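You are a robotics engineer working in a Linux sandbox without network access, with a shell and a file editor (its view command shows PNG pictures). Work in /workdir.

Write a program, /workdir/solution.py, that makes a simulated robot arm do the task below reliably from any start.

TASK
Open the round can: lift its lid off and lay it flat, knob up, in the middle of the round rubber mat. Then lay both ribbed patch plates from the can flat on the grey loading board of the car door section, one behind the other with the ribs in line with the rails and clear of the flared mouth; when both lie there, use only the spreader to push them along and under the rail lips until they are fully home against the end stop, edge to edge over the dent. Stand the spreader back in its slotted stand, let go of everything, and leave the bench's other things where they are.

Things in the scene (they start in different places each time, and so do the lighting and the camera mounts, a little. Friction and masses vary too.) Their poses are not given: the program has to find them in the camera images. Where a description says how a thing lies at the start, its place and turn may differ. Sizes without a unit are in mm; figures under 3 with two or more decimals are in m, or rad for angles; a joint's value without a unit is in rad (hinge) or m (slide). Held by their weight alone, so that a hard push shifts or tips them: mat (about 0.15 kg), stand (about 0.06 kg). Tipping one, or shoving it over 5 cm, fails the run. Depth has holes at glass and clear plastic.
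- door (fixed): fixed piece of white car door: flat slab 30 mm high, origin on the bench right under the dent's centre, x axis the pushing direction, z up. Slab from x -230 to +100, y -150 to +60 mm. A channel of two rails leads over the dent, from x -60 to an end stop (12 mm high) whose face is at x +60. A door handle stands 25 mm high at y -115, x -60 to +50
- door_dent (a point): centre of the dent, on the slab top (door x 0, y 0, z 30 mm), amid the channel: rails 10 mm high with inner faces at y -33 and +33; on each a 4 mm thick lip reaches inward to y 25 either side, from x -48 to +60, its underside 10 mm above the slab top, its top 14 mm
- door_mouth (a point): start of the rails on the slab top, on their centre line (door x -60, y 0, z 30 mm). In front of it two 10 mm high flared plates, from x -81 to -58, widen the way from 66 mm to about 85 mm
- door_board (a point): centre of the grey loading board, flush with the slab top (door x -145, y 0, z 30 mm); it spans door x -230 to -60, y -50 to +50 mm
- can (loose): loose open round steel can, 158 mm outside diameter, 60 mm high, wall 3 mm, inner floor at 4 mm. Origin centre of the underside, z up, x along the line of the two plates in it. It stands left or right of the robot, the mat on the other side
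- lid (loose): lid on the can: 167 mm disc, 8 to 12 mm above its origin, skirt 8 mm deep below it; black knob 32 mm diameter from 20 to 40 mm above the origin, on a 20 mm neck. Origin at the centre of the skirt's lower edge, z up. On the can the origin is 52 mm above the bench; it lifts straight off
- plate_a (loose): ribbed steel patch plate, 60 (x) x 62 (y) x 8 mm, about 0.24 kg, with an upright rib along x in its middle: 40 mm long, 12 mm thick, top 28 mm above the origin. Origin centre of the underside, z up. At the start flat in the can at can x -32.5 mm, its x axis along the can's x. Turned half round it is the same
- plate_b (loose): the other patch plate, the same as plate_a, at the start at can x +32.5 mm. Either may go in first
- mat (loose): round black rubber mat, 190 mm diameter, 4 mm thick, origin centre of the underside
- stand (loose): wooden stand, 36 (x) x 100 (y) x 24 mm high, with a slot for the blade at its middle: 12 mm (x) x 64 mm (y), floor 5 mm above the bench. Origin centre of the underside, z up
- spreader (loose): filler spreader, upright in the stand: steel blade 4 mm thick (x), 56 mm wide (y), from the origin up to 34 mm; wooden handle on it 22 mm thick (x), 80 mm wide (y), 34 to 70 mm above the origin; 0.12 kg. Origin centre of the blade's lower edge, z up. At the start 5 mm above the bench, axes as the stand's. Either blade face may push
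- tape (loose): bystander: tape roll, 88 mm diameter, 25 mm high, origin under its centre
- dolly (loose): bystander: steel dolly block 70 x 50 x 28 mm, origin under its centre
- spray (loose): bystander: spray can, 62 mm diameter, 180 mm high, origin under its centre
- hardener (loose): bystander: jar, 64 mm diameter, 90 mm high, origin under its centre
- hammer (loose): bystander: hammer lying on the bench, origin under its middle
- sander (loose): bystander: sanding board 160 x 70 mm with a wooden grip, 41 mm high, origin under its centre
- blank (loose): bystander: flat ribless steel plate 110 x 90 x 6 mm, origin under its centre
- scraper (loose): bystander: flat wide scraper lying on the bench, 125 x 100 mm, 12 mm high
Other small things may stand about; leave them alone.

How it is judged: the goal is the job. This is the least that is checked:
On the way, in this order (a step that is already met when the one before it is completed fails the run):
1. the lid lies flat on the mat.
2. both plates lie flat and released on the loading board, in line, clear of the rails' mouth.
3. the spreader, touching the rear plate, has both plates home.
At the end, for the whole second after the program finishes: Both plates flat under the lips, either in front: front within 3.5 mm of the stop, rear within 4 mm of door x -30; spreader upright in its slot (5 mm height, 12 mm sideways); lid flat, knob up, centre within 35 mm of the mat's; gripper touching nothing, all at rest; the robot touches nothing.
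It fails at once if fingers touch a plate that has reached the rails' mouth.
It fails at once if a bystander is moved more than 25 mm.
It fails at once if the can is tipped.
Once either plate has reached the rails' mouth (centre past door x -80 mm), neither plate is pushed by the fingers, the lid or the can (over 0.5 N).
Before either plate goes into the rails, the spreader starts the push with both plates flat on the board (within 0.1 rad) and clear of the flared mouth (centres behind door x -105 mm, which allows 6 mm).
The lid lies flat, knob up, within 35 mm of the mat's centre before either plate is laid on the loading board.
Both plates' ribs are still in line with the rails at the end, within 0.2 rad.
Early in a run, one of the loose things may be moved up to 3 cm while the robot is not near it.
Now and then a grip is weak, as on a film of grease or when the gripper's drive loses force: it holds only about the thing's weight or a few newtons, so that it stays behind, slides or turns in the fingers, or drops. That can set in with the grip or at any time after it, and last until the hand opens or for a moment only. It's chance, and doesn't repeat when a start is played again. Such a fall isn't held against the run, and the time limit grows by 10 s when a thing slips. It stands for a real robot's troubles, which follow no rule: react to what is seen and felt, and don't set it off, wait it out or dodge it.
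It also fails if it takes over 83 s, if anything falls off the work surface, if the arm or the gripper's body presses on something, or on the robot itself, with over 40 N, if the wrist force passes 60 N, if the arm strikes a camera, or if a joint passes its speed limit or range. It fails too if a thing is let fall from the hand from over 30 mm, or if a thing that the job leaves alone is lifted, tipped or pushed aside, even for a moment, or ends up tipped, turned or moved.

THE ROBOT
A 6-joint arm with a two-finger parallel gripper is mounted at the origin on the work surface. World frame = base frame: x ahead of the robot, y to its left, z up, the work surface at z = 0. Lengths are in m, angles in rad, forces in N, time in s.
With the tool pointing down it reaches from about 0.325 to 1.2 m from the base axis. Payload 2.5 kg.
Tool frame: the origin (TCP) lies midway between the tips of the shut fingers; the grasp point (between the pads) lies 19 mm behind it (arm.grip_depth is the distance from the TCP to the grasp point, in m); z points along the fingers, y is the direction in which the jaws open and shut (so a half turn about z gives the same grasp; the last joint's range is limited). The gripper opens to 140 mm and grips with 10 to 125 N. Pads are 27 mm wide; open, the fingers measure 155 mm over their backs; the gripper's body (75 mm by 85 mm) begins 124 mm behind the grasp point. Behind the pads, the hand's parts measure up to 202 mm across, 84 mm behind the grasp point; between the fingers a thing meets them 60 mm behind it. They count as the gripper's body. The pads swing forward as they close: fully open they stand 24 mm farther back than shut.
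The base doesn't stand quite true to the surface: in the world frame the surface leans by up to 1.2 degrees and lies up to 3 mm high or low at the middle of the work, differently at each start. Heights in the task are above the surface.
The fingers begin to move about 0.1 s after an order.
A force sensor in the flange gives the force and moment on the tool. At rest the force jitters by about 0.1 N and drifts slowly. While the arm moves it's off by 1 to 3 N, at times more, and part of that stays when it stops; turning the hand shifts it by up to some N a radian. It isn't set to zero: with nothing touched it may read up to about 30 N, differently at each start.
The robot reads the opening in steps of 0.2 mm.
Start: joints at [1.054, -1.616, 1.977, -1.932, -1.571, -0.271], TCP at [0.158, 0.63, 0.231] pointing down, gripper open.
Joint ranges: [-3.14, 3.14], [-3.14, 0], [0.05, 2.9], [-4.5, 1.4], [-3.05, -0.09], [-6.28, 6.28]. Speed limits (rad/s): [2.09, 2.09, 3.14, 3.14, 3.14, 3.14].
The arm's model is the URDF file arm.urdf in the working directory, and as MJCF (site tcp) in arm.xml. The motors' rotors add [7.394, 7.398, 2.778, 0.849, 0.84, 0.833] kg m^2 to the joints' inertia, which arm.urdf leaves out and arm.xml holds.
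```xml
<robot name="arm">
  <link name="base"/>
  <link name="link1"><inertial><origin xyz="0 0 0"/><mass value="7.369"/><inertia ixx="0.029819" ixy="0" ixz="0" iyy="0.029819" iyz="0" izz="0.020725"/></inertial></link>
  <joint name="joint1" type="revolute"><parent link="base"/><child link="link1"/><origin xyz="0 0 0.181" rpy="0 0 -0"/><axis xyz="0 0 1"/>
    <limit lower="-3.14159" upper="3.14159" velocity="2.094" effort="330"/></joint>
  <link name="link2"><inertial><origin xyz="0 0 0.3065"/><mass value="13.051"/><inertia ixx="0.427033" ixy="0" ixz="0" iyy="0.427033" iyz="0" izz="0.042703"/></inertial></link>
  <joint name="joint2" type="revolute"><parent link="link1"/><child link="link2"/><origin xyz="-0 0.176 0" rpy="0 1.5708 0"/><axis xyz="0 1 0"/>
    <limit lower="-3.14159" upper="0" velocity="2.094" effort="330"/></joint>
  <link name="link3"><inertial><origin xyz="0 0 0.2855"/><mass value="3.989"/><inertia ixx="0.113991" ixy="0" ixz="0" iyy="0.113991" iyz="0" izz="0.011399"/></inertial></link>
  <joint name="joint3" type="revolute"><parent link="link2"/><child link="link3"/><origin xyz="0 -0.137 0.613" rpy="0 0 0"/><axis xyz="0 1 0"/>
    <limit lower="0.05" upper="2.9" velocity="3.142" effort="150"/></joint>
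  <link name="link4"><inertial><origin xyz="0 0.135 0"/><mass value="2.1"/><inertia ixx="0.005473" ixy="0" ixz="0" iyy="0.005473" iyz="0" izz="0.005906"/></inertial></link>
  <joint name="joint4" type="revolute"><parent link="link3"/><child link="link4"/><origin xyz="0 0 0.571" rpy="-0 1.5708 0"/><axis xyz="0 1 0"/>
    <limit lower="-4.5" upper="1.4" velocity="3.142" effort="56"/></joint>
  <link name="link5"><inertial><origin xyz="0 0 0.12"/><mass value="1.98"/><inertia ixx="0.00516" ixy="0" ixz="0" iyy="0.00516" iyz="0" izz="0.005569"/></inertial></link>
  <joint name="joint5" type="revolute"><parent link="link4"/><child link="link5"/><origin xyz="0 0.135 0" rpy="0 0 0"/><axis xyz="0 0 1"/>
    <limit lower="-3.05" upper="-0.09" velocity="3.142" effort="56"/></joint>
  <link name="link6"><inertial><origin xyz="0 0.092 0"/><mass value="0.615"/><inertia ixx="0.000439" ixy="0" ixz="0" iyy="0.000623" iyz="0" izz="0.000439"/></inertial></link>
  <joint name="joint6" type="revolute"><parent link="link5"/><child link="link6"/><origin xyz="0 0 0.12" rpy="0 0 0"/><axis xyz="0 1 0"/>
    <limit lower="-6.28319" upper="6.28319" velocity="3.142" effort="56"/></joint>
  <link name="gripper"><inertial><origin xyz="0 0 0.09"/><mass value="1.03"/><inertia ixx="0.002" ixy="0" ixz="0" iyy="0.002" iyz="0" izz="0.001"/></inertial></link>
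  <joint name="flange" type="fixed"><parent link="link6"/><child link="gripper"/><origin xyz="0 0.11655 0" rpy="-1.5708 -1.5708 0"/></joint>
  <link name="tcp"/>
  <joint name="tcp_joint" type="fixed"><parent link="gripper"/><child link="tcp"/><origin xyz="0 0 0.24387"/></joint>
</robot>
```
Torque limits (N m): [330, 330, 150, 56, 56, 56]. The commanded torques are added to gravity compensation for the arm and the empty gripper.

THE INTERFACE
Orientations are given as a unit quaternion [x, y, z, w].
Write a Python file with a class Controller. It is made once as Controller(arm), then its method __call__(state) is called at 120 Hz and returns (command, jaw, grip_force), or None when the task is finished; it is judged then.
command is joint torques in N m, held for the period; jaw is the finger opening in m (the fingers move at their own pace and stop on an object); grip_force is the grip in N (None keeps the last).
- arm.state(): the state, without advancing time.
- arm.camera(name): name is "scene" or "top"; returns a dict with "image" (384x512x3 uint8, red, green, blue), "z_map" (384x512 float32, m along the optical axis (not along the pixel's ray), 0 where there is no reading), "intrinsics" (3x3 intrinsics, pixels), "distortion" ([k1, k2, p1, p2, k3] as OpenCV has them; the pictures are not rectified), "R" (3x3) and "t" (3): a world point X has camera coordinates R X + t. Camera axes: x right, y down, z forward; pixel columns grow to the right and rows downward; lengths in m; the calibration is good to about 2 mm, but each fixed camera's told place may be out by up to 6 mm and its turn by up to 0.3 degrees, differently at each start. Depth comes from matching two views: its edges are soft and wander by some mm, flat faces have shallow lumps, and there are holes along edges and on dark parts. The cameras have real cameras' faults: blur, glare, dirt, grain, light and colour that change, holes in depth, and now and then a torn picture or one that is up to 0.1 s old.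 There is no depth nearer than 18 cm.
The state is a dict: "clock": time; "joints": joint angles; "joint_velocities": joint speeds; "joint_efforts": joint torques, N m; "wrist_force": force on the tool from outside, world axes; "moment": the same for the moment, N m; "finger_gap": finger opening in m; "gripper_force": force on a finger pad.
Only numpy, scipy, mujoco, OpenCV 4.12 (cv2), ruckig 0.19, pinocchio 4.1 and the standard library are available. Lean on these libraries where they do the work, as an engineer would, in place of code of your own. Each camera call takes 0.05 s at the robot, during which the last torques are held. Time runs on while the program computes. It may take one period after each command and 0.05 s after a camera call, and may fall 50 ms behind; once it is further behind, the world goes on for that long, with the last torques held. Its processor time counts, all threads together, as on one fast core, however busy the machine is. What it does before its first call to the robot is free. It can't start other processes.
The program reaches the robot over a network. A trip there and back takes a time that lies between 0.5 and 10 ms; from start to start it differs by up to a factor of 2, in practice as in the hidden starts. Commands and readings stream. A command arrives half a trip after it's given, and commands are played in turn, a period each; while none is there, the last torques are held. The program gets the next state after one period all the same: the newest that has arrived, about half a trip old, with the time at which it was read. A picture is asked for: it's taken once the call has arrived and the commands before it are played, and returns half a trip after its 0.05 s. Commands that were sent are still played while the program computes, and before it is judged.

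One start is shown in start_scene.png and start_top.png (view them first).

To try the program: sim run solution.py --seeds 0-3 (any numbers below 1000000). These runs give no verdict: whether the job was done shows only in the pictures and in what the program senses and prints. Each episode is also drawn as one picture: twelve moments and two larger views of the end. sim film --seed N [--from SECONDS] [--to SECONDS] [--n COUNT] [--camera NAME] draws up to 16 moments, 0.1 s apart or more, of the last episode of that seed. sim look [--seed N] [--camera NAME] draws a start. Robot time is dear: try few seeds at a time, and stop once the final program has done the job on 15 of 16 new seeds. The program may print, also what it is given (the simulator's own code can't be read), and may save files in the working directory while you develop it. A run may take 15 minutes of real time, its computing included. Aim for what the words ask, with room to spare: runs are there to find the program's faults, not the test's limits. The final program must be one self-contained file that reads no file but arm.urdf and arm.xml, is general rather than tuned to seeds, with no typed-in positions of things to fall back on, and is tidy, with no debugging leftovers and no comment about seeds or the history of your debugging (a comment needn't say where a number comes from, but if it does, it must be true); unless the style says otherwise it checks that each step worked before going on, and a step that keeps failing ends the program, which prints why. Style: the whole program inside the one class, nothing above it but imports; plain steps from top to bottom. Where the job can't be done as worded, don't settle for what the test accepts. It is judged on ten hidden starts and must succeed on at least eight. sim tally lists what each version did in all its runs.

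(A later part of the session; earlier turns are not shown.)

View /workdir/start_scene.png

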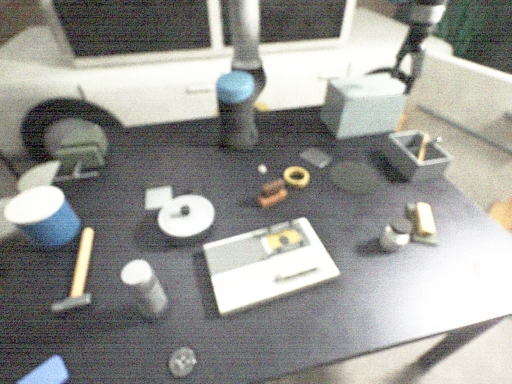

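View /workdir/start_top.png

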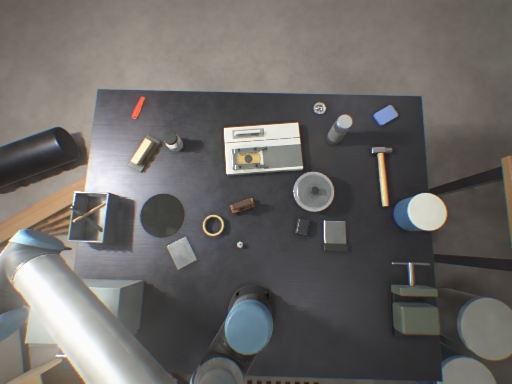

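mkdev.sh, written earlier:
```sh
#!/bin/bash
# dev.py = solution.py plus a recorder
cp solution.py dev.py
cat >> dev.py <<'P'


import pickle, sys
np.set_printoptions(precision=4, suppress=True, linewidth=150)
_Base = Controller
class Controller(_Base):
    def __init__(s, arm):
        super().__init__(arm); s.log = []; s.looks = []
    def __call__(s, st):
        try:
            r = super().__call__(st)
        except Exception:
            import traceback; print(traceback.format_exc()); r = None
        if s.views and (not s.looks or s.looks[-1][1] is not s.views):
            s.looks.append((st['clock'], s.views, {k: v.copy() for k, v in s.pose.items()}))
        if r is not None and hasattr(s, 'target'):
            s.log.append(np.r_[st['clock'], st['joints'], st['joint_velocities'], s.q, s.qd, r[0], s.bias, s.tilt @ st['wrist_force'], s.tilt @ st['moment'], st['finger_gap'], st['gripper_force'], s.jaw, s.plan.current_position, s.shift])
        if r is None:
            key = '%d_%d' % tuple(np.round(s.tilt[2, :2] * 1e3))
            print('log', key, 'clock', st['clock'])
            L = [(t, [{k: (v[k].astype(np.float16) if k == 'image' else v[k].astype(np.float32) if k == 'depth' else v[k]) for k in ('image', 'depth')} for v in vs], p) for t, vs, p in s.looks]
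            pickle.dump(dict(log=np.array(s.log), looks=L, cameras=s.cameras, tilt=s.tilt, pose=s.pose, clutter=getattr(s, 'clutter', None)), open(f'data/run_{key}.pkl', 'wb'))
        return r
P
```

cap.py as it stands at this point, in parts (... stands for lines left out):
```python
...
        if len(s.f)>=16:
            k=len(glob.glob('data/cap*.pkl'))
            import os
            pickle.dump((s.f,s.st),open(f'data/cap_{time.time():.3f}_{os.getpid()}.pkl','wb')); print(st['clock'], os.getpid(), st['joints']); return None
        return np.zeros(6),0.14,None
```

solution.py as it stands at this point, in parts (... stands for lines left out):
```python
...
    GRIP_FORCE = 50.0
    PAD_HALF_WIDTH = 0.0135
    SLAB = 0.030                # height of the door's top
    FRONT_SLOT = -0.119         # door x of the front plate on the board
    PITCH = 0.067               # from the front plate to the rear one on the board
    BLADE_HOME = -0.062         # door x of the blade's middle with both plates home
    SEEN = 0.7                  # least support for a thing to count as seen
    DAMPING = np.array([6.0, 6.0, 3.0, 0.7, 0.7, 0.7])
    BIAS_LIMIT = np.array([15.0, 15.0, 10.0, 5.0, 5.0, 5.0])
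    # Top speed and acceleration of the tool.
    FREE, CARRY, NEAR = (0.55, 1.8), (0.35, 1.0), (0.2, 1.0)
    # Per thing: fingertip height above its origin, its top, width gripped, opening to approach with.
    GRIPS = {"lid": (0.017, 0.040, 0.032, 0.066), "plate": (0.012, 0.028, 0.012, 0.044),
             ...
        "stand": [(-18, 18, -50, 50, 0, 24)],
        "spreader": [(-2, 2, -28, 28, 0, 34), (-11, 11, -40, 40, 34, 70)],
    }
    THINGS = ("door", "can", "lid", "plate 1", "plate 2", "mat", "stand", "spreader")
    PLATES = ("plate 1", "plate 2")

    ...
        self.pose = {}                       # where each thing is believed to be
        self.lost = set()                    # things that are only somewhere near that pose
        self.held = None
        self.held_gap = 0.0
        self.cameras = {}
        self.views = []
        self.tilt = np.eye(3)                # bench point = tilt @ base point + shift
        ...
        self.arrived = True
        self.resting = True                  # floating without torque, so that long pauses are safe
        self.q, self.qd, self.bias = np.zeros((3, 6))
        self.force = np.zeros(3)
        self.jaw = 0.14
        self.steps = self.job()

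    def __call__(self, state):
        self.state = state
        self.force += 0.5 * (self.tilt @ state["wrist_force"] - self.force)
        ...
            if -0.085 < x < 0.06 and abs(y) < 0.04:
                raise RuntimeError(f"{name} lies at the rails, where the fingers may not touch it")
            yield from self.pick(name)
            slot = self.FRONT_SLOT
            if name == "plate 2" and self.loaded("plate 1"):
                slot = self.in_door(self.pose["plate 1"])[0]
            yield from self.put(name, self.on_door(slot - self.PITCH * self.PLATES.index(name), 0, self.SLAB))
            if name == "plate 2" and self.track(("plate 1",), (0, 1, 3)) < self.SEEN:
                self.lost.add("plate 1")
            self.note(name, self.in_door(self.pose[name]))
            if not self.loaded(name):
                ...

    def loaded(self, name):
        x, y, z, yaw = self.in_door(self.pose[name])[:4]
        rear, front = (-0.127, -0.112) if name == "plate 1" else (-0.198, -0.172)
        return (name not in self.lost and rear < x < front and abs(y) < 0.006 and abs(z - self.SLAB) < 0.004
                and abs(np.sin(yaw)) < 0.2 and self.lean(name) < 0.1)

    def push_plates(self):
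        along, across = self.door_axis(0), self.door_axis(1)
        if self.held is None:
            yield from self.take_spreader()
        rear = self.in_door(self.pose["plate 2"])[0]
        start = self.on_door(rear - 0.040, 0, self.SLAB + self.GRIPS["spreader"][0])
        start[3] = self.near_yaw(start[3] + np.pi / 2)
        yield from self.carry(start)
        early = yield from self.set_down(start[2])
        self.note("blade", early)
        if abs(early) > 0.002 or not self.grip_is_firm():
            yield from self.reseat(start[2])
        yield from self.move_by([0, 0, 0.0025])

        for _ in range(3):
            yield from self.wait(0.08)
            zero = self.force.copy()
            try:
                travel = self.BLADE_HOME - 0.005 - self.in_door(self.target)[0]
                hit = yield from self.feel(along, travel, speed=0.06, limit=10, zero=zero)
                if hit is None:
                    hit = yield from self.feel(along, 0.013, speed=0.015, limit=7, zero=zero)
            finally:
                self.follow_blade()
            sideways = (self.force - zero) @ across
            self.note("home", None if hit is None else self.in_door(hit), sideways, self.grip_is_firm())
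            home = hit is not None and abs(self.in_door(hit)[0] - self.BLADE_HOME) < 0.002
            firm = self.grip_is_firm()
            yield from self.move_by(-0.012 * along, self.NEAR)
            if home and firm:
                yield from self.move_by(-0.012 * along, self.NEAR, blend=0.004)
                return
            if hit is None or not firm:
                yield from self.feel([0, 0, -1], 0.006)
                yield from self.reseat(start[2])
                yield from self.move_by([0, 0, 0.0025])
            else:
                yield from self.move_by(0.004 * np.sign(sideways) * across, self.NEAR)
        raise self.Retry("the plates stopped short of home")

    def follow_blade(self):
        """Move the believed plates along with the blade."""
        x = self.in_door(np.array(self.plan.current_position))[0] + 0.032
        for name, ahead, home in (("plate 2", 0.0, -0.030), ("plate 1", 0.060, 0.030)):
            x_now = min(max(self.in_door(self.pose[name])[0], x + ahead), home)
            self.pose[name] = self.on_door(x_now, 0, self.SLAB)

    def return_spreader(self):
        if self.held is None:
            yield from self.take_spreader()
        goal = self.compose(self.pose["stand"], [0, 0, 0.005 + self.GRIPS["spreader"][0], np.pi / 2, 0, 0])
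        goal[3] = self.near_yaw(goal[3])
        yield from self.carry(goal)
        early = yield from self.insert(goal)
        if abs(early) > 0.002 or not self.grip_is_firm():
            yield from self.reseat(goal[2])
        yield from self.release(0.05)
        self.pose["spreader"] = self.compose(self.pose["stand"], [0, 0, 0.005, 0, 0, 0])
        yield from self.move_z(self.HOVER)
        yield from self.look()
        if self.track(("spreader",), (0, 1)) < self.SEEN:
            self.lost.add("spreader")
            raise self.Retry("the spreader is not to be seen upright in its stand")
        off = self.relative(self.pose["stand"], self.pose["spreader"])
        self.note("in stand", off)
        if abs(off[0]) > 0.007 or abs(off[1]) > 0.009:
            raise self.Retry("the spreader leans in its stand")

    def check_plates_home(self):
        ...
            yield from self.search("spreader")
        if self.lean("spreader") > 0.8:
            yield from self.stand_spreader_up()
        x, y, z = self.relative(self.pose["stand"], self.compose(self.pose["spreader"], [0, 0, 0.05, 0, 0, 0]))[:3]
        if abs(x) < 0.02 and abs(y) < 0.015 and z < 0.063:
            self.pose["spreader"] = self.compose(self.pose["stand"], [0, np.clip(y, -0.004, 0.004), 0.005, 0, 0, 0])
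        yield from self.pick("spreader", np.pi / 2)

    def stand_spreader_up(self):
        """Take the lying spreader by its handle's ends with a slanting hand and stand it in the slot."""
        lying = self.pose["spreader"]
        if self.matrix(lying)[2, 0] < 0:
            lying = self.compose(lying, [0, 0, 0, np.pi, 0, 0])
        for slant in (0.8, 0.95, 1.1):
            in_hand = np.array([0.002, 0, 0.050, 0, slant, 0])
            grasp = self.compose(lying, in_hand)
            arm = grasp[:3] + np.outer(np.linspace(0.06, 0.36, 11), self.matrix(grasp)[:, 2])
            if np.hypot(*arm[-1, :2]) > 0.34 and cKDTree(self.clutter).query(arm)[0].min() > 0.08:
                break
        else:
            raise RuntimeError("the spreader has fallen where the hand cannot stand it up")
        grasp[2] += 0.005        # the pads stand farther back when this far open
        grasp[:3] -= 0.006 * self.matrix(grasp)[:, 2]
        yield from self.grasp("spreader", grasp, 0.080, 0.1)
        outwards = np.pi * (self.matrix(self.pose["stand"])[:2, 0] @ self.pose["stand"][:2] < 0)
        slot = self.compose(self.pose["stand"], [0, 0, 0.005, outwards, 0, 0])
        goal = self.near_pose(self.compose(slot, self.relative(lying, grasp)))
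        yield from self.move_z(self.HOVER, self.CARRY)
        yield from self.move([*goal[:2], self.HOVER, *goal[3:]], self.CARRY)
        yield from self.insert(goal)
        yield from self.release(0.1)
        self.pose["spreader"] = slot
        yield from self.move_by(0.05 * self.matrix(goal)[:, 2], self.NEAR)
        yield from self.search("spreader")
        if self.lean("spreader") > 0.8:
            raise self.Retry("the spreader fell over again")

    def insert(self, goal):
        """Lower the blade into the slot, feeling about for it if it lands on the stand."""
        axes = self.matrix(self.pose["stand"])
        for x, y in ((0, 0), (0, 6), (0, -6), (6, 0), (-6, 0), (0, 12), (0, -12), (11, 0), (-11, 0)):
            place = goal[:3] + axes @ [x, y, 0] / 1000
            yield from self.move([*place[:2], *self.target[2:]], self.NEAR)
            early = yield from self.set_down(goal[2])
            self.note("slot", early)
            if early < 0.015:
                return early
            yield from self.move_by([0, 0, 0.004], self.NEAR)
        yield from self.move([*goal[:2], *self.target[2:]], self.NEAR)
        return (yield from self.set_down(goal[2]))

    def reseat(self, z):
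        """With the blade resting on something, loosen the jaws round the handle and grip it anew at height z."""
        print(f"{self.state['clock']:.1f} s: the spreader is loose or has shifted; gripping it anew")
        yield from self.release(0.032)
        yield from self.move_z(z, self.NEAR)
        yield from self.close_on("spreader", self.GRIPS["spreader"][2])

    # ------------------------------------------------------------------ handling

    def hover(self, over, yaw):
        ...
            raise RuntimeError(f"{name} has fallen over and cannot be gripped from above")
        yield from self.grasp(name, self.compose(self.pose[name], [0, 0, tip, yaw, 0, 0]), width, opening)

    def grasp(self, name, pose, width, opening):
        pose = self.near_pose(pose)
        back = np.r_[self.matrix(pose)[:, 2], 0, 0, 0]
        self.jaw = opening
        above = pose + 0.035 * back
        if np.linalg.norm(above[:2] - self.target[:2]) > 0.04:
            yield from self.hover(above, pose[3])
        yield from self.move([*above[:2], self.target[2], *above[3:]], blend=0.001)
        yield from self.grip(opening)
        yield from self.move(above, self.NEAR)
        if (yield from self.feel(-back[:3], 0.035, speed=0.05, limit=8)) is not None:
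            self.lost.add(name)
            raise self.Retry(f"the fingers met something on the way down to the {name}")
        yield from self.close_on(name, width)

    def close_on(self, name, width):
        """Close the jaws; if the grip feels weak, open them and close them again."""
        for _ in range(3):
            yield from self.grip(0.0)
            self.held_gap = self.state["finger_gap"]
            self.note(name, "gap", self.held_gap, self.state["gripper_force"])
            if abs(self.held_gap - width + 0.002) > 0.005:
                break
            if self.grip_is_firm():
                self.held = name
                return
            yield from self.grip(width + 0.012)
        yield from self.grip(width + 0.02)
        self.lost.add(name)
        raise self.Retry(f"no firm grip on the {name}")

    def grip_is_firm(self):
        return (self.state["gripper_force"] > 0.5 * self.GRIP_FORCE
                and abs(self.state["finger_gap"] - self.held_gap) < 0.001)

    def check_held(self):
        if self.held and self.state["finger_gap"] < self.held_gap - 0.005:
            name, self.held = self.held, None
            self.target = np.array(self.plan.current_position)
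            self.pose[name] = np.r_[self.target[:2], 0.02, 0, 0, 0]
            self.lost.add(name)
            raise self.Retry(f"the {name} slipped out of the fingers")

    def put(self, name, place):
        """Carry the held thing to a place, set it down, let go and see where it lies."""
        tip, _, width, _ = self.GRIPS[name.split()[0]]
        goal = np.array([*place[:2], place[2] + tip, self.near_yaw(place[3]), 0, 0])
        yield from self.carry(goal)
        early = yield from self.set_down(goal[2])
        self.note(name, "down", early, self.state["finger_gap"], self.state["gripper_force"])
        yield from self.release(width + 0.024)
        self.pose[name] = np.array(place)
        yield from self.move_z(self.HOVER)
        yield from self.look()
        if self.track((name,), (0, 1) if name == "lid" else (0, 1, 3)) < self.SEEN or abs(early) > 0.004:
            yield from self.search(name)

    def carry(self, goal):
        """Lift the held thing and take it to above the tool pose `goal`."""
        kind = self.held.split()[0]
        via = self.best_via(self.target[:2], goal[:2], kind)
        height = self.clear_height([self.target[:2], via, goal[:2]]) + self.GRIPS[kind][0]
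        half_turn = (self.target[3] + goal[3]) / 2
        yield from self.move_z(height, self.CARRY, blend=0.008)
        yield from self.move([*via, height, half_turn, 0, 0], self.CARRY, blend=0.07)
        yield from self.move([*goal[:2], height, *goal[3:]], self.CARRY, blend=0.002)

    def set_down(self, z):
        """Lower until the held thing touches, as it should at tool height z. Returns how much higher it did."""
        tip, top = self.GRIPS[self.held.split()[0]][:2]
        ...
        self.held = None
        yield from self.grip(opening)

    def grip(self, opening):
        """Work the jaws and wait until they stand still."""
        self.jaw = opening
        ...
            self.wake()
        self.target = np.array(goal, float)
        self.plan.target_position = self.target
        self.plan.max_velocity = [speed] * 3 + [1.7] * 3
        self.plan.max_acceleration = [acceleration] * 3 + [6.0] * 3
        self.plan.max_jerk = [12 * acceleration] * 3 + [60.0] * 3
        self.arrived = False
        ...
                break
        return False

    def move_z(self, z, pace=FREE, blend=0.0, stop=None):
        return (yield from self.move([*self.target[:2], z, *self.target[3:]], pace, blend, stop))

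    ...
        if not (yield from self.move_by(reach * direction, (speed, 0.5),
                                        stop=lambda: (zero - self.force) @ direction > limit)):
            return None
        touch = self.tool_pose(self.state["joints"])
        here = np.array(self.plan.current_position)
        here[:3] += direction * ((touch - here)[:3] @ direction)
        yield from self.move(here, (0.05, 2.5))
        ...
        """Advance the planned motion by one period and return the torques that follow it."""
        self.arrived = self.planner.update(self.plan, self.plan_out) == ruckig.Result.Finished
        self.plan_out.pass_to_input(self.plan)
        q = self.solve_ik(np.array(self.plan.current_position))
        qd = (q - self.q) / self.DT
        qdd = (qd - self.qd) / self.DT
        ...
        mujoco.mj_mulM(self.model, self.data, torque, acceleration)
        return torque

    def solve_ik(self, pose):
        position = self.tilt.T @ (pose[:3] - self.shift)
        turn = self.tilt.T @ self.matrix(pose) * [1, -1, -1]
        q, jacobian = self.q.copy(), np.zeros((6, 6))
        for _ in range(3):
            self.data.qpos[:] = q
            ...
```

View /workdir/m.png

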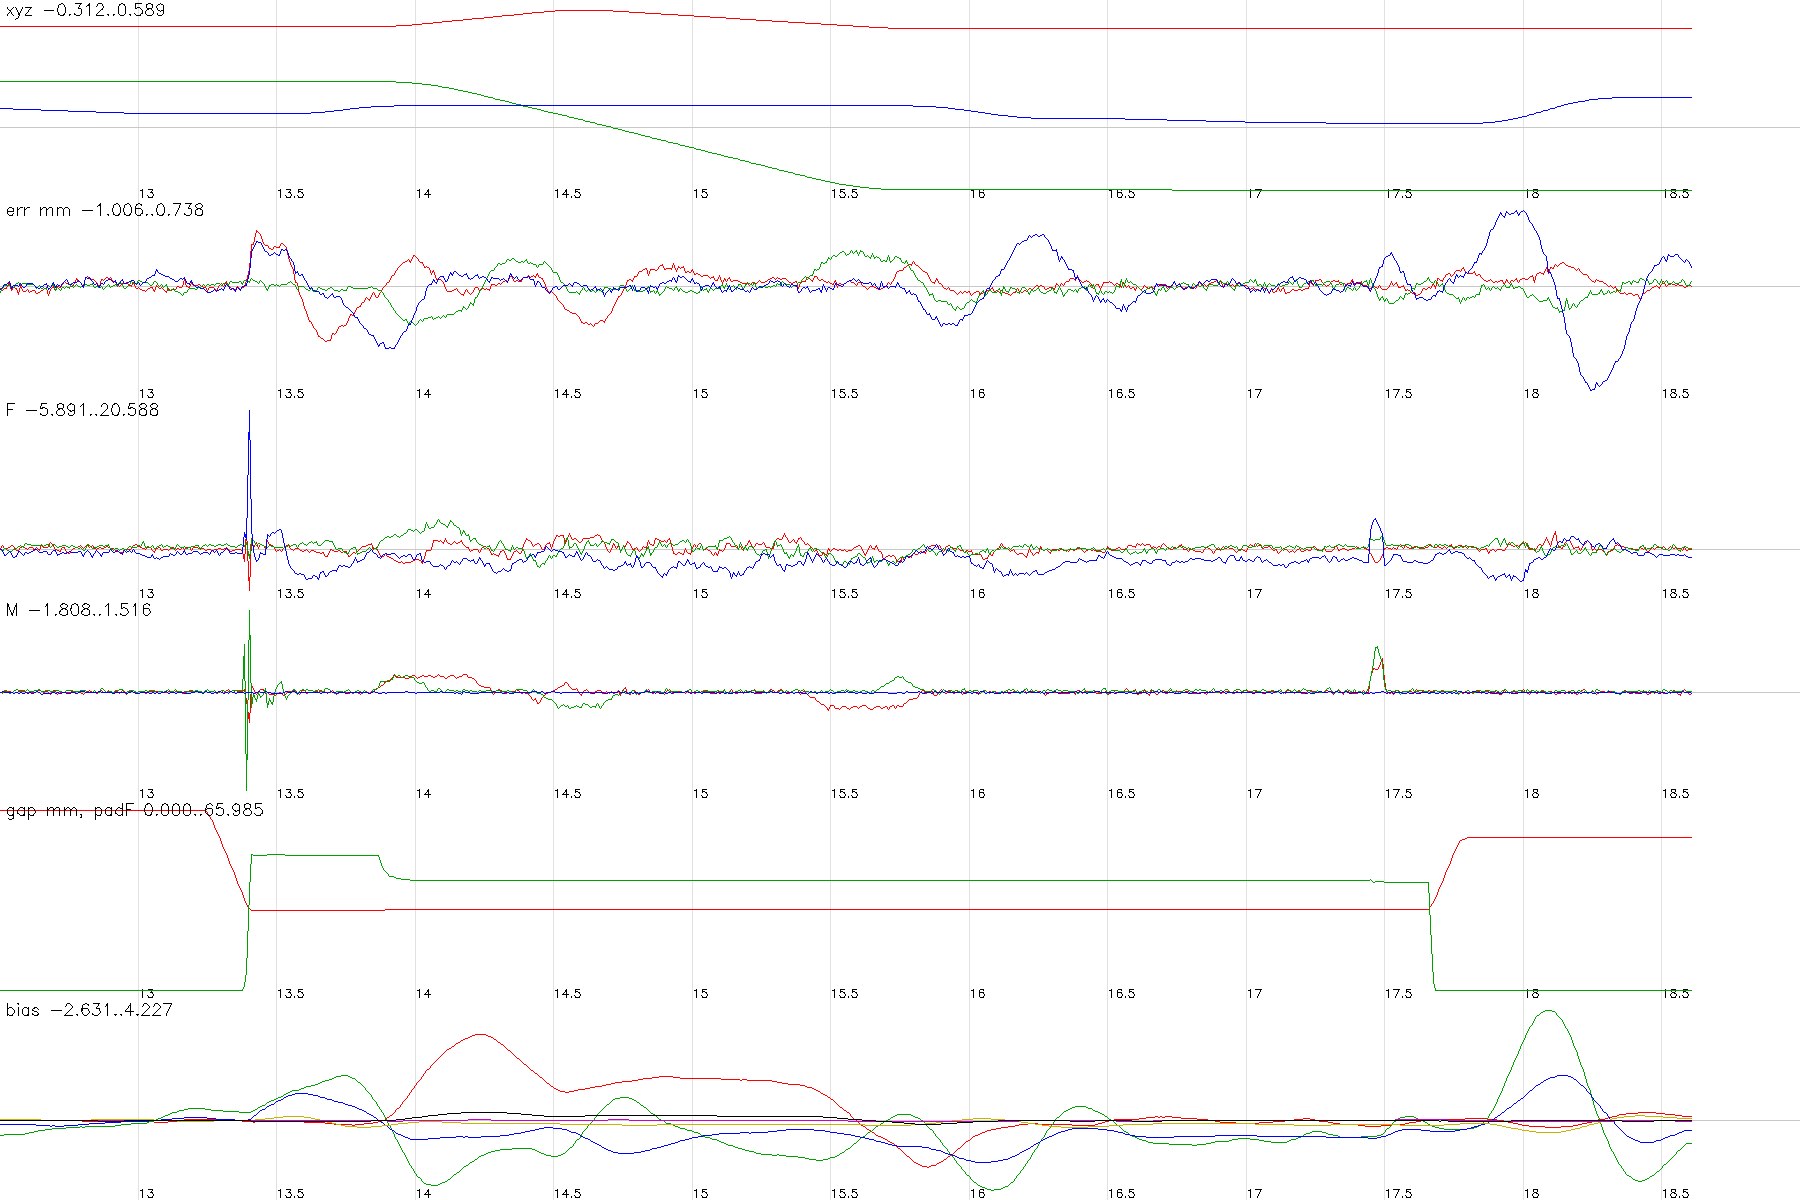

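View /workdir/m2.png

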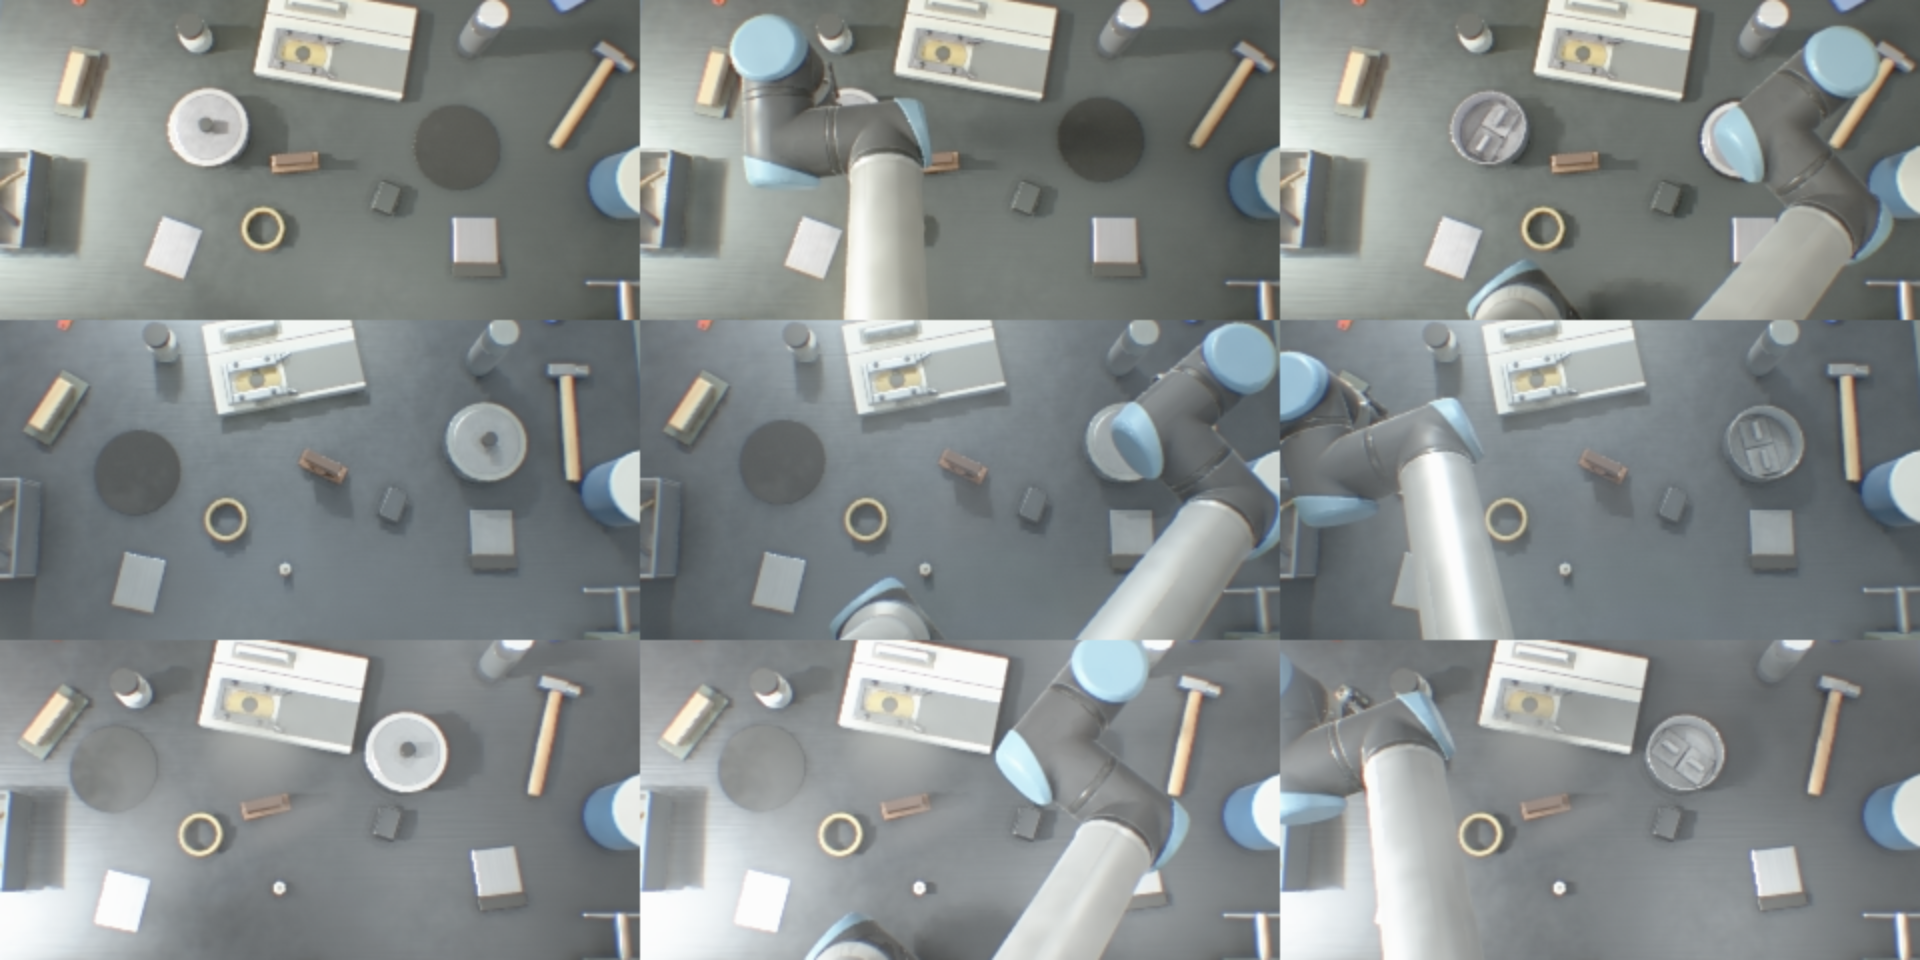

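```bash
cd /workdir; cat > ed.py <<'E'
s=open('solution.py').read()
def between(a,b,new):
    global s
    assert s.count(a)==1,(a,s.count(a))
    i=s.index(a);j=s.index(b,i);s=s[:i]+new+s[j:]
def rep(a,b):
    global s
    assert s.count(a)==1,(a,s.count(a));s=s.replace(a,b)
def save(): open('solution.py','w').write(s)
E
cat > edit2.py <<'E'
from ed import *
rep("FRONT_SLOT = -0.119","FRONT_SLOT = -0.118")
rep("PITCH = 0.067 ","PITCH = 0.066 ")
rep("FREE, CARRY, NEAR = (0.55, 1.8), (0.35, 1.0), (0.2, 1.0)","FREE, CARRY, NEAR, LIFT = (0.55, 1.8), (0.35, 1.0), (0.28, 1.4), (0.06, 0.5)")
rep('''    BIAS_LIMIT =''','''    JOINT_SPEED = 0.55 * np.array([2.09, 2.09, 3.14, 3.14, 3.14, 3.14])
    BIAS_LIMIT =''')
rep('''        self.held_gap = 0.0
''','''        self.held_gap = self.held_force = 0.0
        self.sidestep = 0.0                  # door y of the hand that keeps the blade between the rails
''')
rep('''        self.force = np.zeros(3)
''','''        self.force = np.zeros(3)
        self.reaction = np.zeros(3)          # force that ended the last feeling move
''')
rep('''    THINGS = (''','''    # Room taken by the hand when open 100 mm: half size in x, inner and outer y, and span back from the tips.
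    HAND = np.array([(0.014, 0.045, 0.060, 0.006, 0.08), (0.022, 0.0, 0.10, 0.08, 0.15),
                     (0.043, 0.0, 0.06, 0.14, 0.25), (0.065, 0.0, 0.065, 0.25, 0.44)])
    THINGS = (''')
rep('''            slot = self.FRONT_SLOT
            if name == "plate 2" and self.loaded("plate 1"):
                slot = self.in_door(self.pose["plate 1"])[0]
            yield from self.put(name, self.on_door(slot - self.PITCH * self.PLATES.index(name), 0, self.SLAB))
''','''            slot = self.FRONT_SLOT
            if name == "plate 2":
                front = self.in_door(self.pose["plate 1"])[0] if self.loaded("plate 1") else slot
                slot = min(slot, front + 0.002) - self.PITCH
            yield from self.put(name, self.on_door(slot, 0, self.SLAB))
''')
rep("(-0.127, -0.112) if name == \"plate 1\" else (-0.198, -0.172)","(-0.127, -0.111) if name == \"plate 1\" else (-0.198, -0.171)")
between("    def push_plates","    def follow_blade",'''    def push_plates(self):
        along, across = self.door_axis(0), self.door_axis(1)
        if self.held is None:
            yield from self.take_spreader()
        rear = self.in_door(self.pose["plate 2"])[0]
        start = self.blade_over(rear - 0.041, self.sidestep)
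        yield from self.carry(start)
        if (yield from self.lower_to(start[2] + 0.0025)) is not None or not self.grip_is_firm():
            self.pose["plate 2"][:3] -= 0.003 * along       # the blade may have come down on its edge
            yield from self.seat_on_slab()
            raise self.Retry("the blade did not come down freely behind the plates")

        yield from self.wait(0.08)
        zero = self.force.copy()
        try:
            travel = self.BLADE_HOME - 0.005 - self.in_door(start)[0]
            hit = yield from self.feel(along, travel, speed=0.06, limit=10, zero=zero)
            if hit is None:
                hit = yield from self.feel(along, 0.012, limit=7, zero=zero)
        finally:
            self.follow_blade()
        self.note("home", None if hit is None else self.in_door(hit), self.reaction @ across, self.state["gripper_force"])
        sideways = self.reaction @ across
        home = hit is not None and abs(self.in_door(hit)[0] - self.BLADE_HOME) < 0.0025
        yield from self.move_by(-0.024 * along, self.NEAR)
        if self.in_door(self.target)[0] > -0.22:
            yield from self.lift_off(self.blade_over(*self.in_door(self.target)[:2]))
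        if home:
            return
        if hit is not None and abs(sideways) > 2:
            self.sidestep += 0.004 * np.sign(sideways)
        elif hit is not None:
            yield from self.seat_on_slab()
        raise self.Retry("the plates were not felt to reach the end stop")

    def blade_over(self, x, y):
        """Tool pose that stands the blade on the door at (x, y), facing along the rails."""
        pose = self.on_door(x, y, self.SLAB + self.GRIPS["spreader"][0])
        pose[3] = self.near_yaw(pose[3] + np.pi / 2)
        return pose

    def seat_on_slab(self):
        """Stand the spreader on the free part of the door and grip it anew."""
        pose = self.blade_over(-0.15, -0.1)
        yield from self.carry(pose)
        yield from self.regrip(pose)
        yield from self.lift_off(pose)

''')
between('''        early = yield from self.insert(goal)
        if abs''','''        self.pose["spreader"] = self.compose(self.pose["stand"], [0, 0, 0.005, 0, 0, 0])''','''        yield from self.insert(goal)
        yield from self.release(0.05)
''')
rep('''            raise self.Retry("the spreader leans in its stand")''','''            self.lost.add("spreader")
            raise self.Retry("the spreader leans in its stand")''')
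between('''        x, y, z = self.relative(self.pose["stand"], self.compose''','''        yield from self.pick("spreader"''','')
between("    def stand_spreader_up","    def insert",'''    def stand_spreader_up(self):
        """Take the lying spreader by its handle's ends with a slanting hand and stand it in the slot."""
        lying = self.pose["spreader"]
        if self.matrix(lying)[2, 0] < 0:
            lying = self.compose(lying, [0, 0, 0, np.pi, 0, 0])
        outwards = np.pi * (self.matrix(self.pose["stand"])[:2, 0] @ self.pose["stand"][:2] < 0)
        slot = self.compose(self.pose["stand"], [0, 0, 0.005, outwards, 0, 0])
        points = np.vstack([self.cloud(view)[view["usable"] & (view["height"] > 0.012)] for view in self.views])
        points = points[np.linalg.norm(points - lying[:3], axis=1) < 0.3]
        own = (abs((points - lying[:3]) @ self.matrix(lying) - [0, 0, 0.035]) < [0.018, 0.048, 0.043]).all(axis=1)
        points = np.vstack([points[~own], self.clutter])

        options = []
        for slant in (0.8, 0.95, 1.1):
            for up_handle in (0.044, 0.050):
                in_hand = self.compose(np.array([0.001, 0, up_handle, 0, slant, 0]), [0, 0, -0.006, 0, 0, 0])
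                grasp, goal = self.compose(lying, in_hand), self.compose(slot, in_hand)
                room = min(self.hand_room(grasp, points), self.hand_room(goal, self.clutter))
                options.append((room, slant, up_handle, grasp, goal))
        self.note("room", [round(o[0], 3) for o in options])
        room, _, _, grasp, goal = max(options, key=lambda option: option[:3])
        if room < -0.003:
            raise RuntimeError("the spreader has fallen where the hand cannot stand it up")

        yield from self.grasp("spreader", grasp, 0.080, 0.1)
        height = self.clear_height([grasp[:2], goal[:2]]) + 0.06
        yield from self.move_z(height, self.CARRY, blend=0.01)
        goal = self.near_pose(goal)
        yield from self.move([*goal[:2], height, *goal[3:]], self.CARRY)
        yield from self.insert(goal)
        yield from self.release(0.1)
        self.pose["spreader"] = slot
        yield from self.move_by(0.05 * self.matrix(goal)[:, 2], self.NEAR)
        yield from self.search("spreader")
        if self.lean("spreader") > 0.8:
            raise self.Retry("the spreader fell over again")

    def hand_room(self, pose, points):
        """Least distance of the open hand from some points, and of the wrist from its inner limit of reach."""
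        x, y, z = ((points - pose[:3]) @ self.matrix(pose)).T[..., None]
        half_x, inner, outer, front, back = self.HAND.T
        gaps = np.max([abs(x) - half_x, inner - abs(y), abs(y) - outer, front - z, z - back], axis=0)
        wrist = pose[:3] + 0.36 * self.matrix(pose)[:, 2]
        return min(gaps.min(), np.hypot(*wrist[:2]) - 0.325)

''')
rep('''            if early < 0.015:
                return early
''','''            if early < 0.014:
                return
''')
between('''        return (yield from self.set_down(goal[2]))
''',"    # ------------------------------------------------------------------ handling",'''        yield from self.set_down(goal[2])

''')
between("    def grasp(","    def check_held",'''    def grasp(self, name, pose, width, opening):
        """Approach a tool pose along the fingers, grip what is there and lift it clear."""
        pose = self.near_pose(pose)
        back = np.r_[self.matrix(pose)[:, 2], 0, 0, 0]
        tip, top = self.GRIPS[name.split()[0]][:2]
        self.jaw = opening
        above = pose + (top - tip + 0.004) * back
        if np.linalg.norm(above[:2] - self.target[:2]) > 0.04:
            yield from self.hover(above, pose[3])
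            pose, above = self.near_pose(pose), self.near_pose(above)
        yield from self.move([*above[:2], self.target[2], *above[3:]], blend=0.001)
        yield from self.grip(opening)
        yield from self.move(above, self.NEAR)
        if (yield from self.feel(-back[:3], top - tip + 0.004, speed=0.045, limit=8)) is not None:
            self.lost.add(name)
            yield from self.move(above, self.NEAR)
            raise self.Retry(f"the fingers met something on the way down to the {name}")
        self.width = width
        yield from self.close_on(name)
        yield from self.lift_off(pose)

    def close_on(self, name):
        yield from self.grip(0.0)
        self.held_gap, self.held_force = self.state["finger_gap"], self.state["gripper_force"]
        self.note(name, "gap", self.held_gap, self.held_force)
        if abs(self.held_gap - self.width + 0.002) > 0.005:
            yield from self.grip(self.width + 0.025)
            self.lost.add(name)
            raise self.Retry(f"the jaws did not close properly on the {name}")
        self.held = name

    def lift_off(self, pose):
        """Lift the held thing off its seat at a tool pose; if the grip gives, go back and grip anew."""
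        clear = pose + np.r_[0.02 * self.matrix(pose)[:, 2], 0, 0, 0]
        for _ in range(3):
            if self.grip_is_firm():
                if not (yield from self.move(clear, self.LIFT, blend=0.004, stop=lambda: not self.grip_is_firm())):
                    return
                yield from self.move(self.plan.current_position, self.FREE)
            print(f"{self.state['clock']:.1f} s: the grip on the {self.held} is weak; gripping anew")
            yield from self.regrip(pose)
        yield from self.move(clear, self.LIFT, blend=0.004)

    def regrip(self, pose):
        """Set the held thing down at a tool pose, open the jaws and close them on it again."""
        name = self.held
        yield from self.move([*pose[:2], self.target[2], *pose[3:]], self.LIFT)
        yield from self.lower_to(pose[2])
        yield from self.release(self.width + 0.014)
        yield from self.move(pose, self.LIFT)
        yield from self.close_on(name)

    def grip_is_firm(self):
        return (self.state["gripper_force"] > max(0.9 * self.held_force, 0.8 * self.GRIP_FORCE)
                and abs(self.state["finger_gap"] - self.held_gap) < 0.001)

''')
rep('''        self.held_gap = self.held_force = 0.0
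''','''        self.width = self.held_gap = self.held_force = 0.0
''')
rep('''        half_turn = (self.target[3] + goal[3]) / 2
        yield from self.move_z(height, self.CARRY, blend=0.008)
        yield from self.move([*via, height, half_turn, 0, 0], self.CARRY, blend=0.07)
''','''        half_turn = (self.target[3] + goal[3]) / 2
        yield from self.move_z(height, self.CARRY, blend=0.008)
        yield from self.move([*via, height, half_turn, 0, 0], self.CARRY, blend=0.07)
''')
between("    def set_down","    def grip(self",'''    def lower_to(self, z):
        """Lower the held thing to tool height z, slowly wherever it might touch if it has slid.

        Returns the tool's pose at a touch, or None."""
        tip, top = self.GRIPS[self.held.split()[0]][:2]
        yield from self.move_z(min(self.target[2], z + top - tip), self.NEAR)
        return (yield from self.feel([0, 0, -1], self.target[2] - z, speed=0.035))

    def set_down(self, z):
        """Lower until the held thing touches, as it should at tool height z. Returns how much higher it did."""
        touch = yield from self.lower_to(z + 0.002)
        if touch is None:
            touch = yield from self.feel([0, 0, -1], 0.009)
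        return (self.target if touch is None else touch)[2] - z

    def release(self, opening):
        """Let go. The spreader balances on a thin edge, so it first settles between barely parted pads."""
        name, self.held = self.held, None
        if name == "spreader":
            yield from self.move_by([0, 0, 0.0002], self.LIFT)
            yield from self.wait(0.15)
            for self.jaw in np.linspace(self.held_gap - 0.002, self.width + 0.0015, 36):
                yield
            yield from self.wait(0.45)
        yield from self.grip(opening)

''')
rep('''        self.plan.max_velocity = [speed] * 3 + [1.7] * 3
''','''        self.plan.max_velocity = self.pace_joints(speed) * np.array([speed] * 3 + [1.6] * 3)
''')
rep('''    def move_z(self''','''    def pace_joints(self, speed):
        """Share of the tool's top speed that keeps every joint well within its own on the way to the target."""
        way = self.target - self.plan.current_position
        duration = max(abs(way[:3]).max() / speed, abs(way[3:]).max() / 1.6)
        if duration < 0.15 or speed < 0.1:
            return 1.0
        joints = [self.q]
        for pose in np.linspace(self.plan.current_position, self.target, 11)[1:]:
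            joints.append(self.solve_ik(pose, joints[-1]))
        joints, (low, high) = np.array(joints), self.model.jnt_range.T
        if not ((joints > low + 0.03) & (joints < high - 0.03)).all():
            raise RuntimeError("the next move lies outside the arm's range")
        return min(1.0, duration / 10 / (abs(np.diff(joints, axis=0)) / self.JOINT_SPEED).max())

    def move_z(self''')
rep('''        touch = self.tool_pose(self.state["joints"])
        here''','''        touch, self.reaction = self.tool_pose(self.state["joints"]), self.force - zero
        here''')
rep("self.solve_ik(np.array(self.plan.current_position))","self.solve_ik(np.array(self.plan.current_position), self.q)")
rep("def solve_ik(self, pose):","def solve_ik(self, pose, guess):")
rep("q, jacobian = self.q.copy()","q, jacobian = guess.copy()")
save()
E
python edit2.py
python - <<'E'
s=open('/workdir/mkdev.sh').read()
i=s.index("            L = [");j=s.index("            pickle.dump")
s=s[:i]+"            L = [(t, [(np.nan_to_num(v['depth']) * 1e4).clip(0, 65000).astype(np.uint16) for v in vs], p) for t, vs, p in s.looks]\n"+s[j:]
s=s.replace("""        if s.views and""","""        if s.held and s.grip_is_firm() != getattr(s, 'wasfirm', True):
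            s.wasfirm = s.grip_is_firm(); s.nf = getattr(s, 'nf', 0) + 1
            if s.nf < 12: print('   *', round(st['clock'], 2), 'firm', s.wasfirm, s.held, round(st['gripper_force'], 1), round(st['finger_gap'], 4), np.round(s.plan.current_position[:3], 3))
        if s.views and""").replace("        try:\n","        s.inject(st)\n        try:\n").replace("    def __call__","    def inject(s, st): pass\n    def __call__")
open('/workdir/mkdev.sh','w').write(s)
E
rm data/run*; ./mkdev.sh; time sim run dev.py --seeds 2-5
```

```text
seed 2: ran (57.85 s, 1.93 s of it while the program computed)
  peaks (forces smoothed over 0.04 s; joint_speed as a share of its limit): {'wrist_N': 23.69, 'joint_speed': 0.55}
  printed:
      0.1 track ('can', 'lid') [-0.5 -2.1  0.   0. ] 0.9495 2
      0.1 track ('stand', 'spreader') [-0.2  1.5  0.  -4.3] 0.8502 2
      0.1 mat 3.2468 1.2 0.456 0.228
      9.9 touch [-0.0005  0.0004 -0.003 ]
      11.9 track ('can', 'lid') [-0.2  0.1  0.   0. ] 0.9451 2
      11.9 mat 3.0472 2.1071 0.472 0.236
      14.6 lid gap 0.0291 49.7512
      19.6 lid down 0.0002 0.0291 49.3338
      20.7 track ('lid',) [ 0.  -4.8  0.   0. ] 0.9763 2
      20.7 track ('can',) [-0.6 -0.5  0.   0. ] 0.9304 2
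      20.7 plates [np.float64(0.92), np.float64(0.95)]
      20.7 track ('stand', 'spreader') [  0.4  -0.8   0.  -28.2] 0.9306 2
      23.2 track ('can', 'plate 2', 'plate 1') [-0.6 -0.3  0.   0. ] 0.9205 2
      23.2 track ('plate 1',) [-1.2 -1.6  0.   0. ] 0.9436 2
      25.6 plate 1 gap 0.0091 52.6437
      29.5 plate 1 down 0.0003 0.0091 52.2627
      30.5 track ('plate 1',) [-1.5 -1.2  0.  95.3] 0.9588 1
      30.5 plate 1 [-0.1194  0.0013  0.03    0.0953  0.      0.    ]
      32.1 track ('can', 'plate 2') [-0.8 -0.5  0.   0. ] 0.9111 2
      32.1 track ('plate 2',) [-0.8  1.   0.   0. ] 0.9384 2
      34.4 plate 2 gap 0.0091 52.7195
      38.0 plate 2 down 0.0002 0.0091 52.134
      39.0 track ('plate 2',) [  0.5  -1.1   0.  -16.3] 0.9373 1
      39.0 track ('plate 1',) [  0.6   0.5   0.  -44.1] 0.9563 2
      39.0 plate 2 [-0.185  -0.0006  0.03   -0.0163  0.      0.    ]
      40.4 track ('stand', 'spreader') [ -0.    0.1   0.  -16.8] 0.9029 2
      42.8 spreader gap 0.0202 49.0553
      49.9 home [-0.062  -0.      0.0746  1.5705  0.      0.0033] -0.4205 49.2258
      54.1 slot 0.0001
      56.1 track ('spreader',) [1.1 1.  0.  0. ] 0.8859 2
      56.1 in stand [-0.0009 -0.0012  0.005   0.      0.      0.    ]
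      56.1 track ('plate 1', 'plate 2') [0.4 1.2 0.  0. ] 0.9727 2
      56.1 final [ 0.0312 -0.0002  0.03    0.      0.      0.    ]
    Job done.
    log -3_-14 clock 56.1167
seed 3: ran (57.76 s, 2.14 s of it while the program computed)
  peaks (forces smoothed over 0.04 s; joint_speed as a share of its limit): {'wrist_N': 24.26, 'joint_speed': 0.54}
  printed:
      0.1 track ('can', 'lid') [0.7 0.7 0.  0. ] 0.9509 2
      0.1 track ('stand', 'spreader') [    0.3    -3.      0.  -6256.8] 0.8482 2
      0.1 mat 3.5558 1.2 0.532 -0.312
      9.3 touch [-0.0003 -0.0006  0.0029]
      10.9 track ('can', 'lid') [ 1.  -0.7  0.   0. ] 0.9712 2
      10.9 mat 3.5776 2.1168 0.556 -0.32
      13.5 lid gap 0.0291 49.5835
      18.4 lid down 0.0004 0.0291 49.2004
      19.5 track ('lid',) [-0.9 -1.5  0.   0. ] 0.9882 2
      19.5 track ('can',) [0.2 0.1 0.  0. ] 0.9247 2
      19.5 plates [np.float64(0.95), np.float64(0.93)]
      19.5 track ('stand', 'spreader') [  0.8  -0.3   0.  -12.4] 0.8483 2
      22.0 track ('can', 'plate 2', 'plate 1') [ 0.6 -1.2  0.   0. ] 0.8971 2
      22.0 track ('plate 1',) [ 2.5 -1.1  0.   0. ] 0.8594 1
      24.4 plate 1 gap 0.0091 52.5636
      28.5 plate 1 down 0.0002 0.0091 52.0468
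      29.5 track ('plate 1',) [  0.   -2.7   0.  -99.5] 0.9799 1
      29.5 plate 1 [-0.1207  0.0001  0.03   -0.0995  0.      0.    ]
      31.5 track ('can', 'plate 2') [ 0.  -0.6  0.   0. ] 0.9193 2
      31.5 track ('plate 2',) [0.8 0.6 0.  0. ] 0.9459 1
      33.8 plate 2 gap 0.0091 52.4464
      38.1 plate 2 down 0.0002 0.0091 51.9532
      39.1 track ('plate 2',) [  2.3  -3.5   0.  -94.3] 0.9448 1
      39.1 track ('plate 1',) [  0.3  -0.7   0.  -67.1] 0.9712 2
      39.1 plate 2 [-0.1884 -0.0021  0.03   -0.0943  0.      0.    ]
      40.6 track ('stand', 'spreader') [-0.3 -1.1  0.  22.9] 0.9118 2
      43.2 spreader gap 0.0202 48.974
      50.0 home [-0.0619 -0.0001  0.0747 -1.571  -0.0001 -0.0029] -0.2735 48.9192
      54.0 slot 0.0002
      56.1 track ('spreader',) [-0.8 -1.3  0.   0. ] 0.8697 2
      56.1 in stand [0.0013 0.0008 0.005  0.     0.     0.    ]
      56.1 track ('plate 1', 'plate 2') [-0.5  0.8  0.   0. ] 0.9973 2
      56.1 final [0.0308 0.0005 0.03   0.     0.     0.    ]
    Job done.
    log -19_-6 clock 56.0583
seed 4: ran (55.99 s, 2.18 s of it while the program computed)
  peaks (forces smoothed over 0.04 s; joint_speed as a share of its limit): {'wrist_N': 18.54, 'joint_speed': 0.55}
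  printed:
      0.1 track ('can', 'lid') [-5.5  0.9  0.   0. ] 0.9174 2
      0.1 track ('stand', 'spreader') [   -1.2    -0.7     0.  -6275.8] 0.8477 2
      0.1 mat 3.7614 1.2 0.48 -0.304
      10.0 touch [ 0.0019  0.0007 -0.0023]
      11.3 track ('can', 'lid') [-1.9  1.1  0.   0. ] 0.9596 2
      11.3 mat 3.8527 2.6808 0.496 -0.312
      13.9 lid gap 0.0291 49.762
      18.2 lid down 0.0003 0.0291 49.3041
      19.2 track ('lid',) [-0.6  0.7  0.   0. ] 0.9864 2
      19.2 track ('can',) [-1.   0.8  0.   0. ] 0.8855 2
      19.2 plates [np.float64(0.96), np.float64(0.95)]
      19.2 track ('stand', 'spreader') [-0.5 -0.2  0.  -1. ] 0.85 2
      21.4 track ('can', 'plate 2', 'plate 1') [-2.5  1.1  0.   0. ] 0.9262 2
      21.4 track ('plate 1',) [-2.6 -1.3  0.   0. ] 0.9256 1
      23.8 plate 1 gap 0.0091 52.0994
      27.5 plate 1 down 0.0002 0.0091 51.5696
      28.5 track ('plate 1',) [  1.8   2.1   0.  -55.2] 0.9335 2
      28.5 plate 1 [-0.1156 -0.0014  0.03   -0.0552  0.      0.    ]
      30.2 track ('can', 'plate 2') [-1.7  1.   0.   0. ] 0.944 2
      30.2 track ('plate 2',) [-1.9 -0.8  0.   0. ] 0.952 2
      32.5 plate 2 gap 0.0091 52.273
      36.3 plate 2 down 0.0001 0.0091 51.635
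      37.3 track ('plate 2',) [-0.4  1.2  0.   8.2] 0.9951 2
      37.3 track ('plate 1',) [-0.2 -0.3  0.  28.8] 0.9754 2
      37.3 plate 2 [-0.1828  0.0006  0.03    0.0082  0.      0.    ]
      38.6 track ('stand', 'spreader') [-0.6  0.9  0.  45.4] 0.8603 2
      41.2 spreader gap 0.02 49.3397
      48.2 home [-0.0612 -0.0001  0.0746 -1.5712 -0.0001 -0.0032] -0.5475 49.0781
      52.3 slot 0.0001
      54.3 track ('spreader',) [1.  1.2 0.  0. ] 0.8633 2
      54.3 in stand [-0.0011 -0.001   0.005   0.      0.      0.    ]
      54.3 track ('plate 1', 'plate 2') [-0.3  1.6  0.   0. ] 0.9564 2
      54.3 final [0.0316 0.0006 0.03   0.     0.     0.    ]
    Job done.
    log 12_4 clock 54.2667
seed 5: ran (57.15 s, 1.97 s of it while the program computed)
  peaks (forces smoothed over 0.04 s; joint_speed as a share of its limit): {'wrist_N': 23.09, 'joint_speed': 0.55}
  printed:
      0.1 track ('can', 'lid') [-4.9  0.1  0.   0. ] 0.9158 2
      0.1 track ('stand', 'spreader') [    0.2     2.6     0.  -6327.9] 0.8765 2
      0.1 mat 3.0582 1.2 0.456 -0.34
      9.7 touch [0.0003 0.0006 0.0014]
      11.2 track ('can', 'lid') [-2.1  1.5  0.   0. ] 0.952 2
      11.2 mat 2.7954 1.6179 0.432 -0.328
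      13.8 lid gap 0.0291 49.6138
      18.6 lid down 0.0003 0.0291 49.0313
      19.7 track ('lid',) [-1.  -2.8  0.   0. ] 0.9812 2
      19.7 track ('can',) [-0.8 -0.2  0.   0. ] 0.8848 2
      19.7 plates [np.float64(0.84), np.float64(0.91)]
      19.7 track ('stand', 'spreader') [-0.1  0.1  0.   0.7] 0.8643 2
      22.2 track ('can', 'plate 2', 'plate 1') [-1.9  0.7  0.   0. ] 0.8101 2
      22.2 track ('plate 1',) [-5.8  0.1  0.   0. ] 0.954 1
      24.6 plate 1 gap 0.0091 52.1668
      28.5 plate 1 down 0.0003 0.0091 51.4667
      29.5 track ('plate 1',) [ 0.9 -2.8  0.  47.6] 0.9918 1
      29.5 plate 1 [-0.1207 -0.0012  0.03    0.0476  0.      0.    ]
      31.2 track ('can', 'plate 2') [-2.   0.9  0.   0. ] 0.9955 2
      31.2 track ('plate 2',) [-0.7 -1.1  0.   0. ] 0.987 1
      33.5 plate 2 gap 0.0091 52.3713
      37.7 plate 2 down 0.0001 0.0091 51.9586
      38.7 track ('plate 2',) [  0.7   0.6   0.  -40.2] 0.9837 1
      38.7 track ('plate 1',) [ -0.8  -0.7   0.  -87.1] 1.0 2
      38.7 plate 2 [-0.184  -0.0007  0.03   -0.0402  0.      0.    ]
      40.0 track ('stand', 'spreader') [-0.1  0.5  0.   3.6] 0.8632 2
      42.5 spreader gap 0.0202 49.0729
      49.4 home [-0.0622 -0.0001  0.0746 -1.5711 -0.     -0.0033] -0.4419 49.2549
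      53.5 slot 0.0001
      55.5 track ('spreader',) [-2.7 -0.1  0.   0. ] 0.8519 2
      55.5 in stand [ 0.0027 -0.0005  0.005   0.      0.      0.    ]
      55.5 track ('plate 1', 'plate 2') [0.3 0.2 0.  0. ] 0.956 2
      55.5 final [ 0.03   -0.0003  0.03    0.      0.      0.    ]
    Job done.
    log 1_-17 clock 55.4667
seed 2 drawn, picture: /workdir/pics/film_21_2.png
seed 3 drawn, picture: /workdir/pics/film_21_3.png
seed 4 drawn, picture: /workdir/pics/film_21_4.png
seed 5 drawn, picture: /workdir/pics/film_21_5.png
4 run

real	3m4.863s
user	0m0.060s
sys	0m0.014s
```

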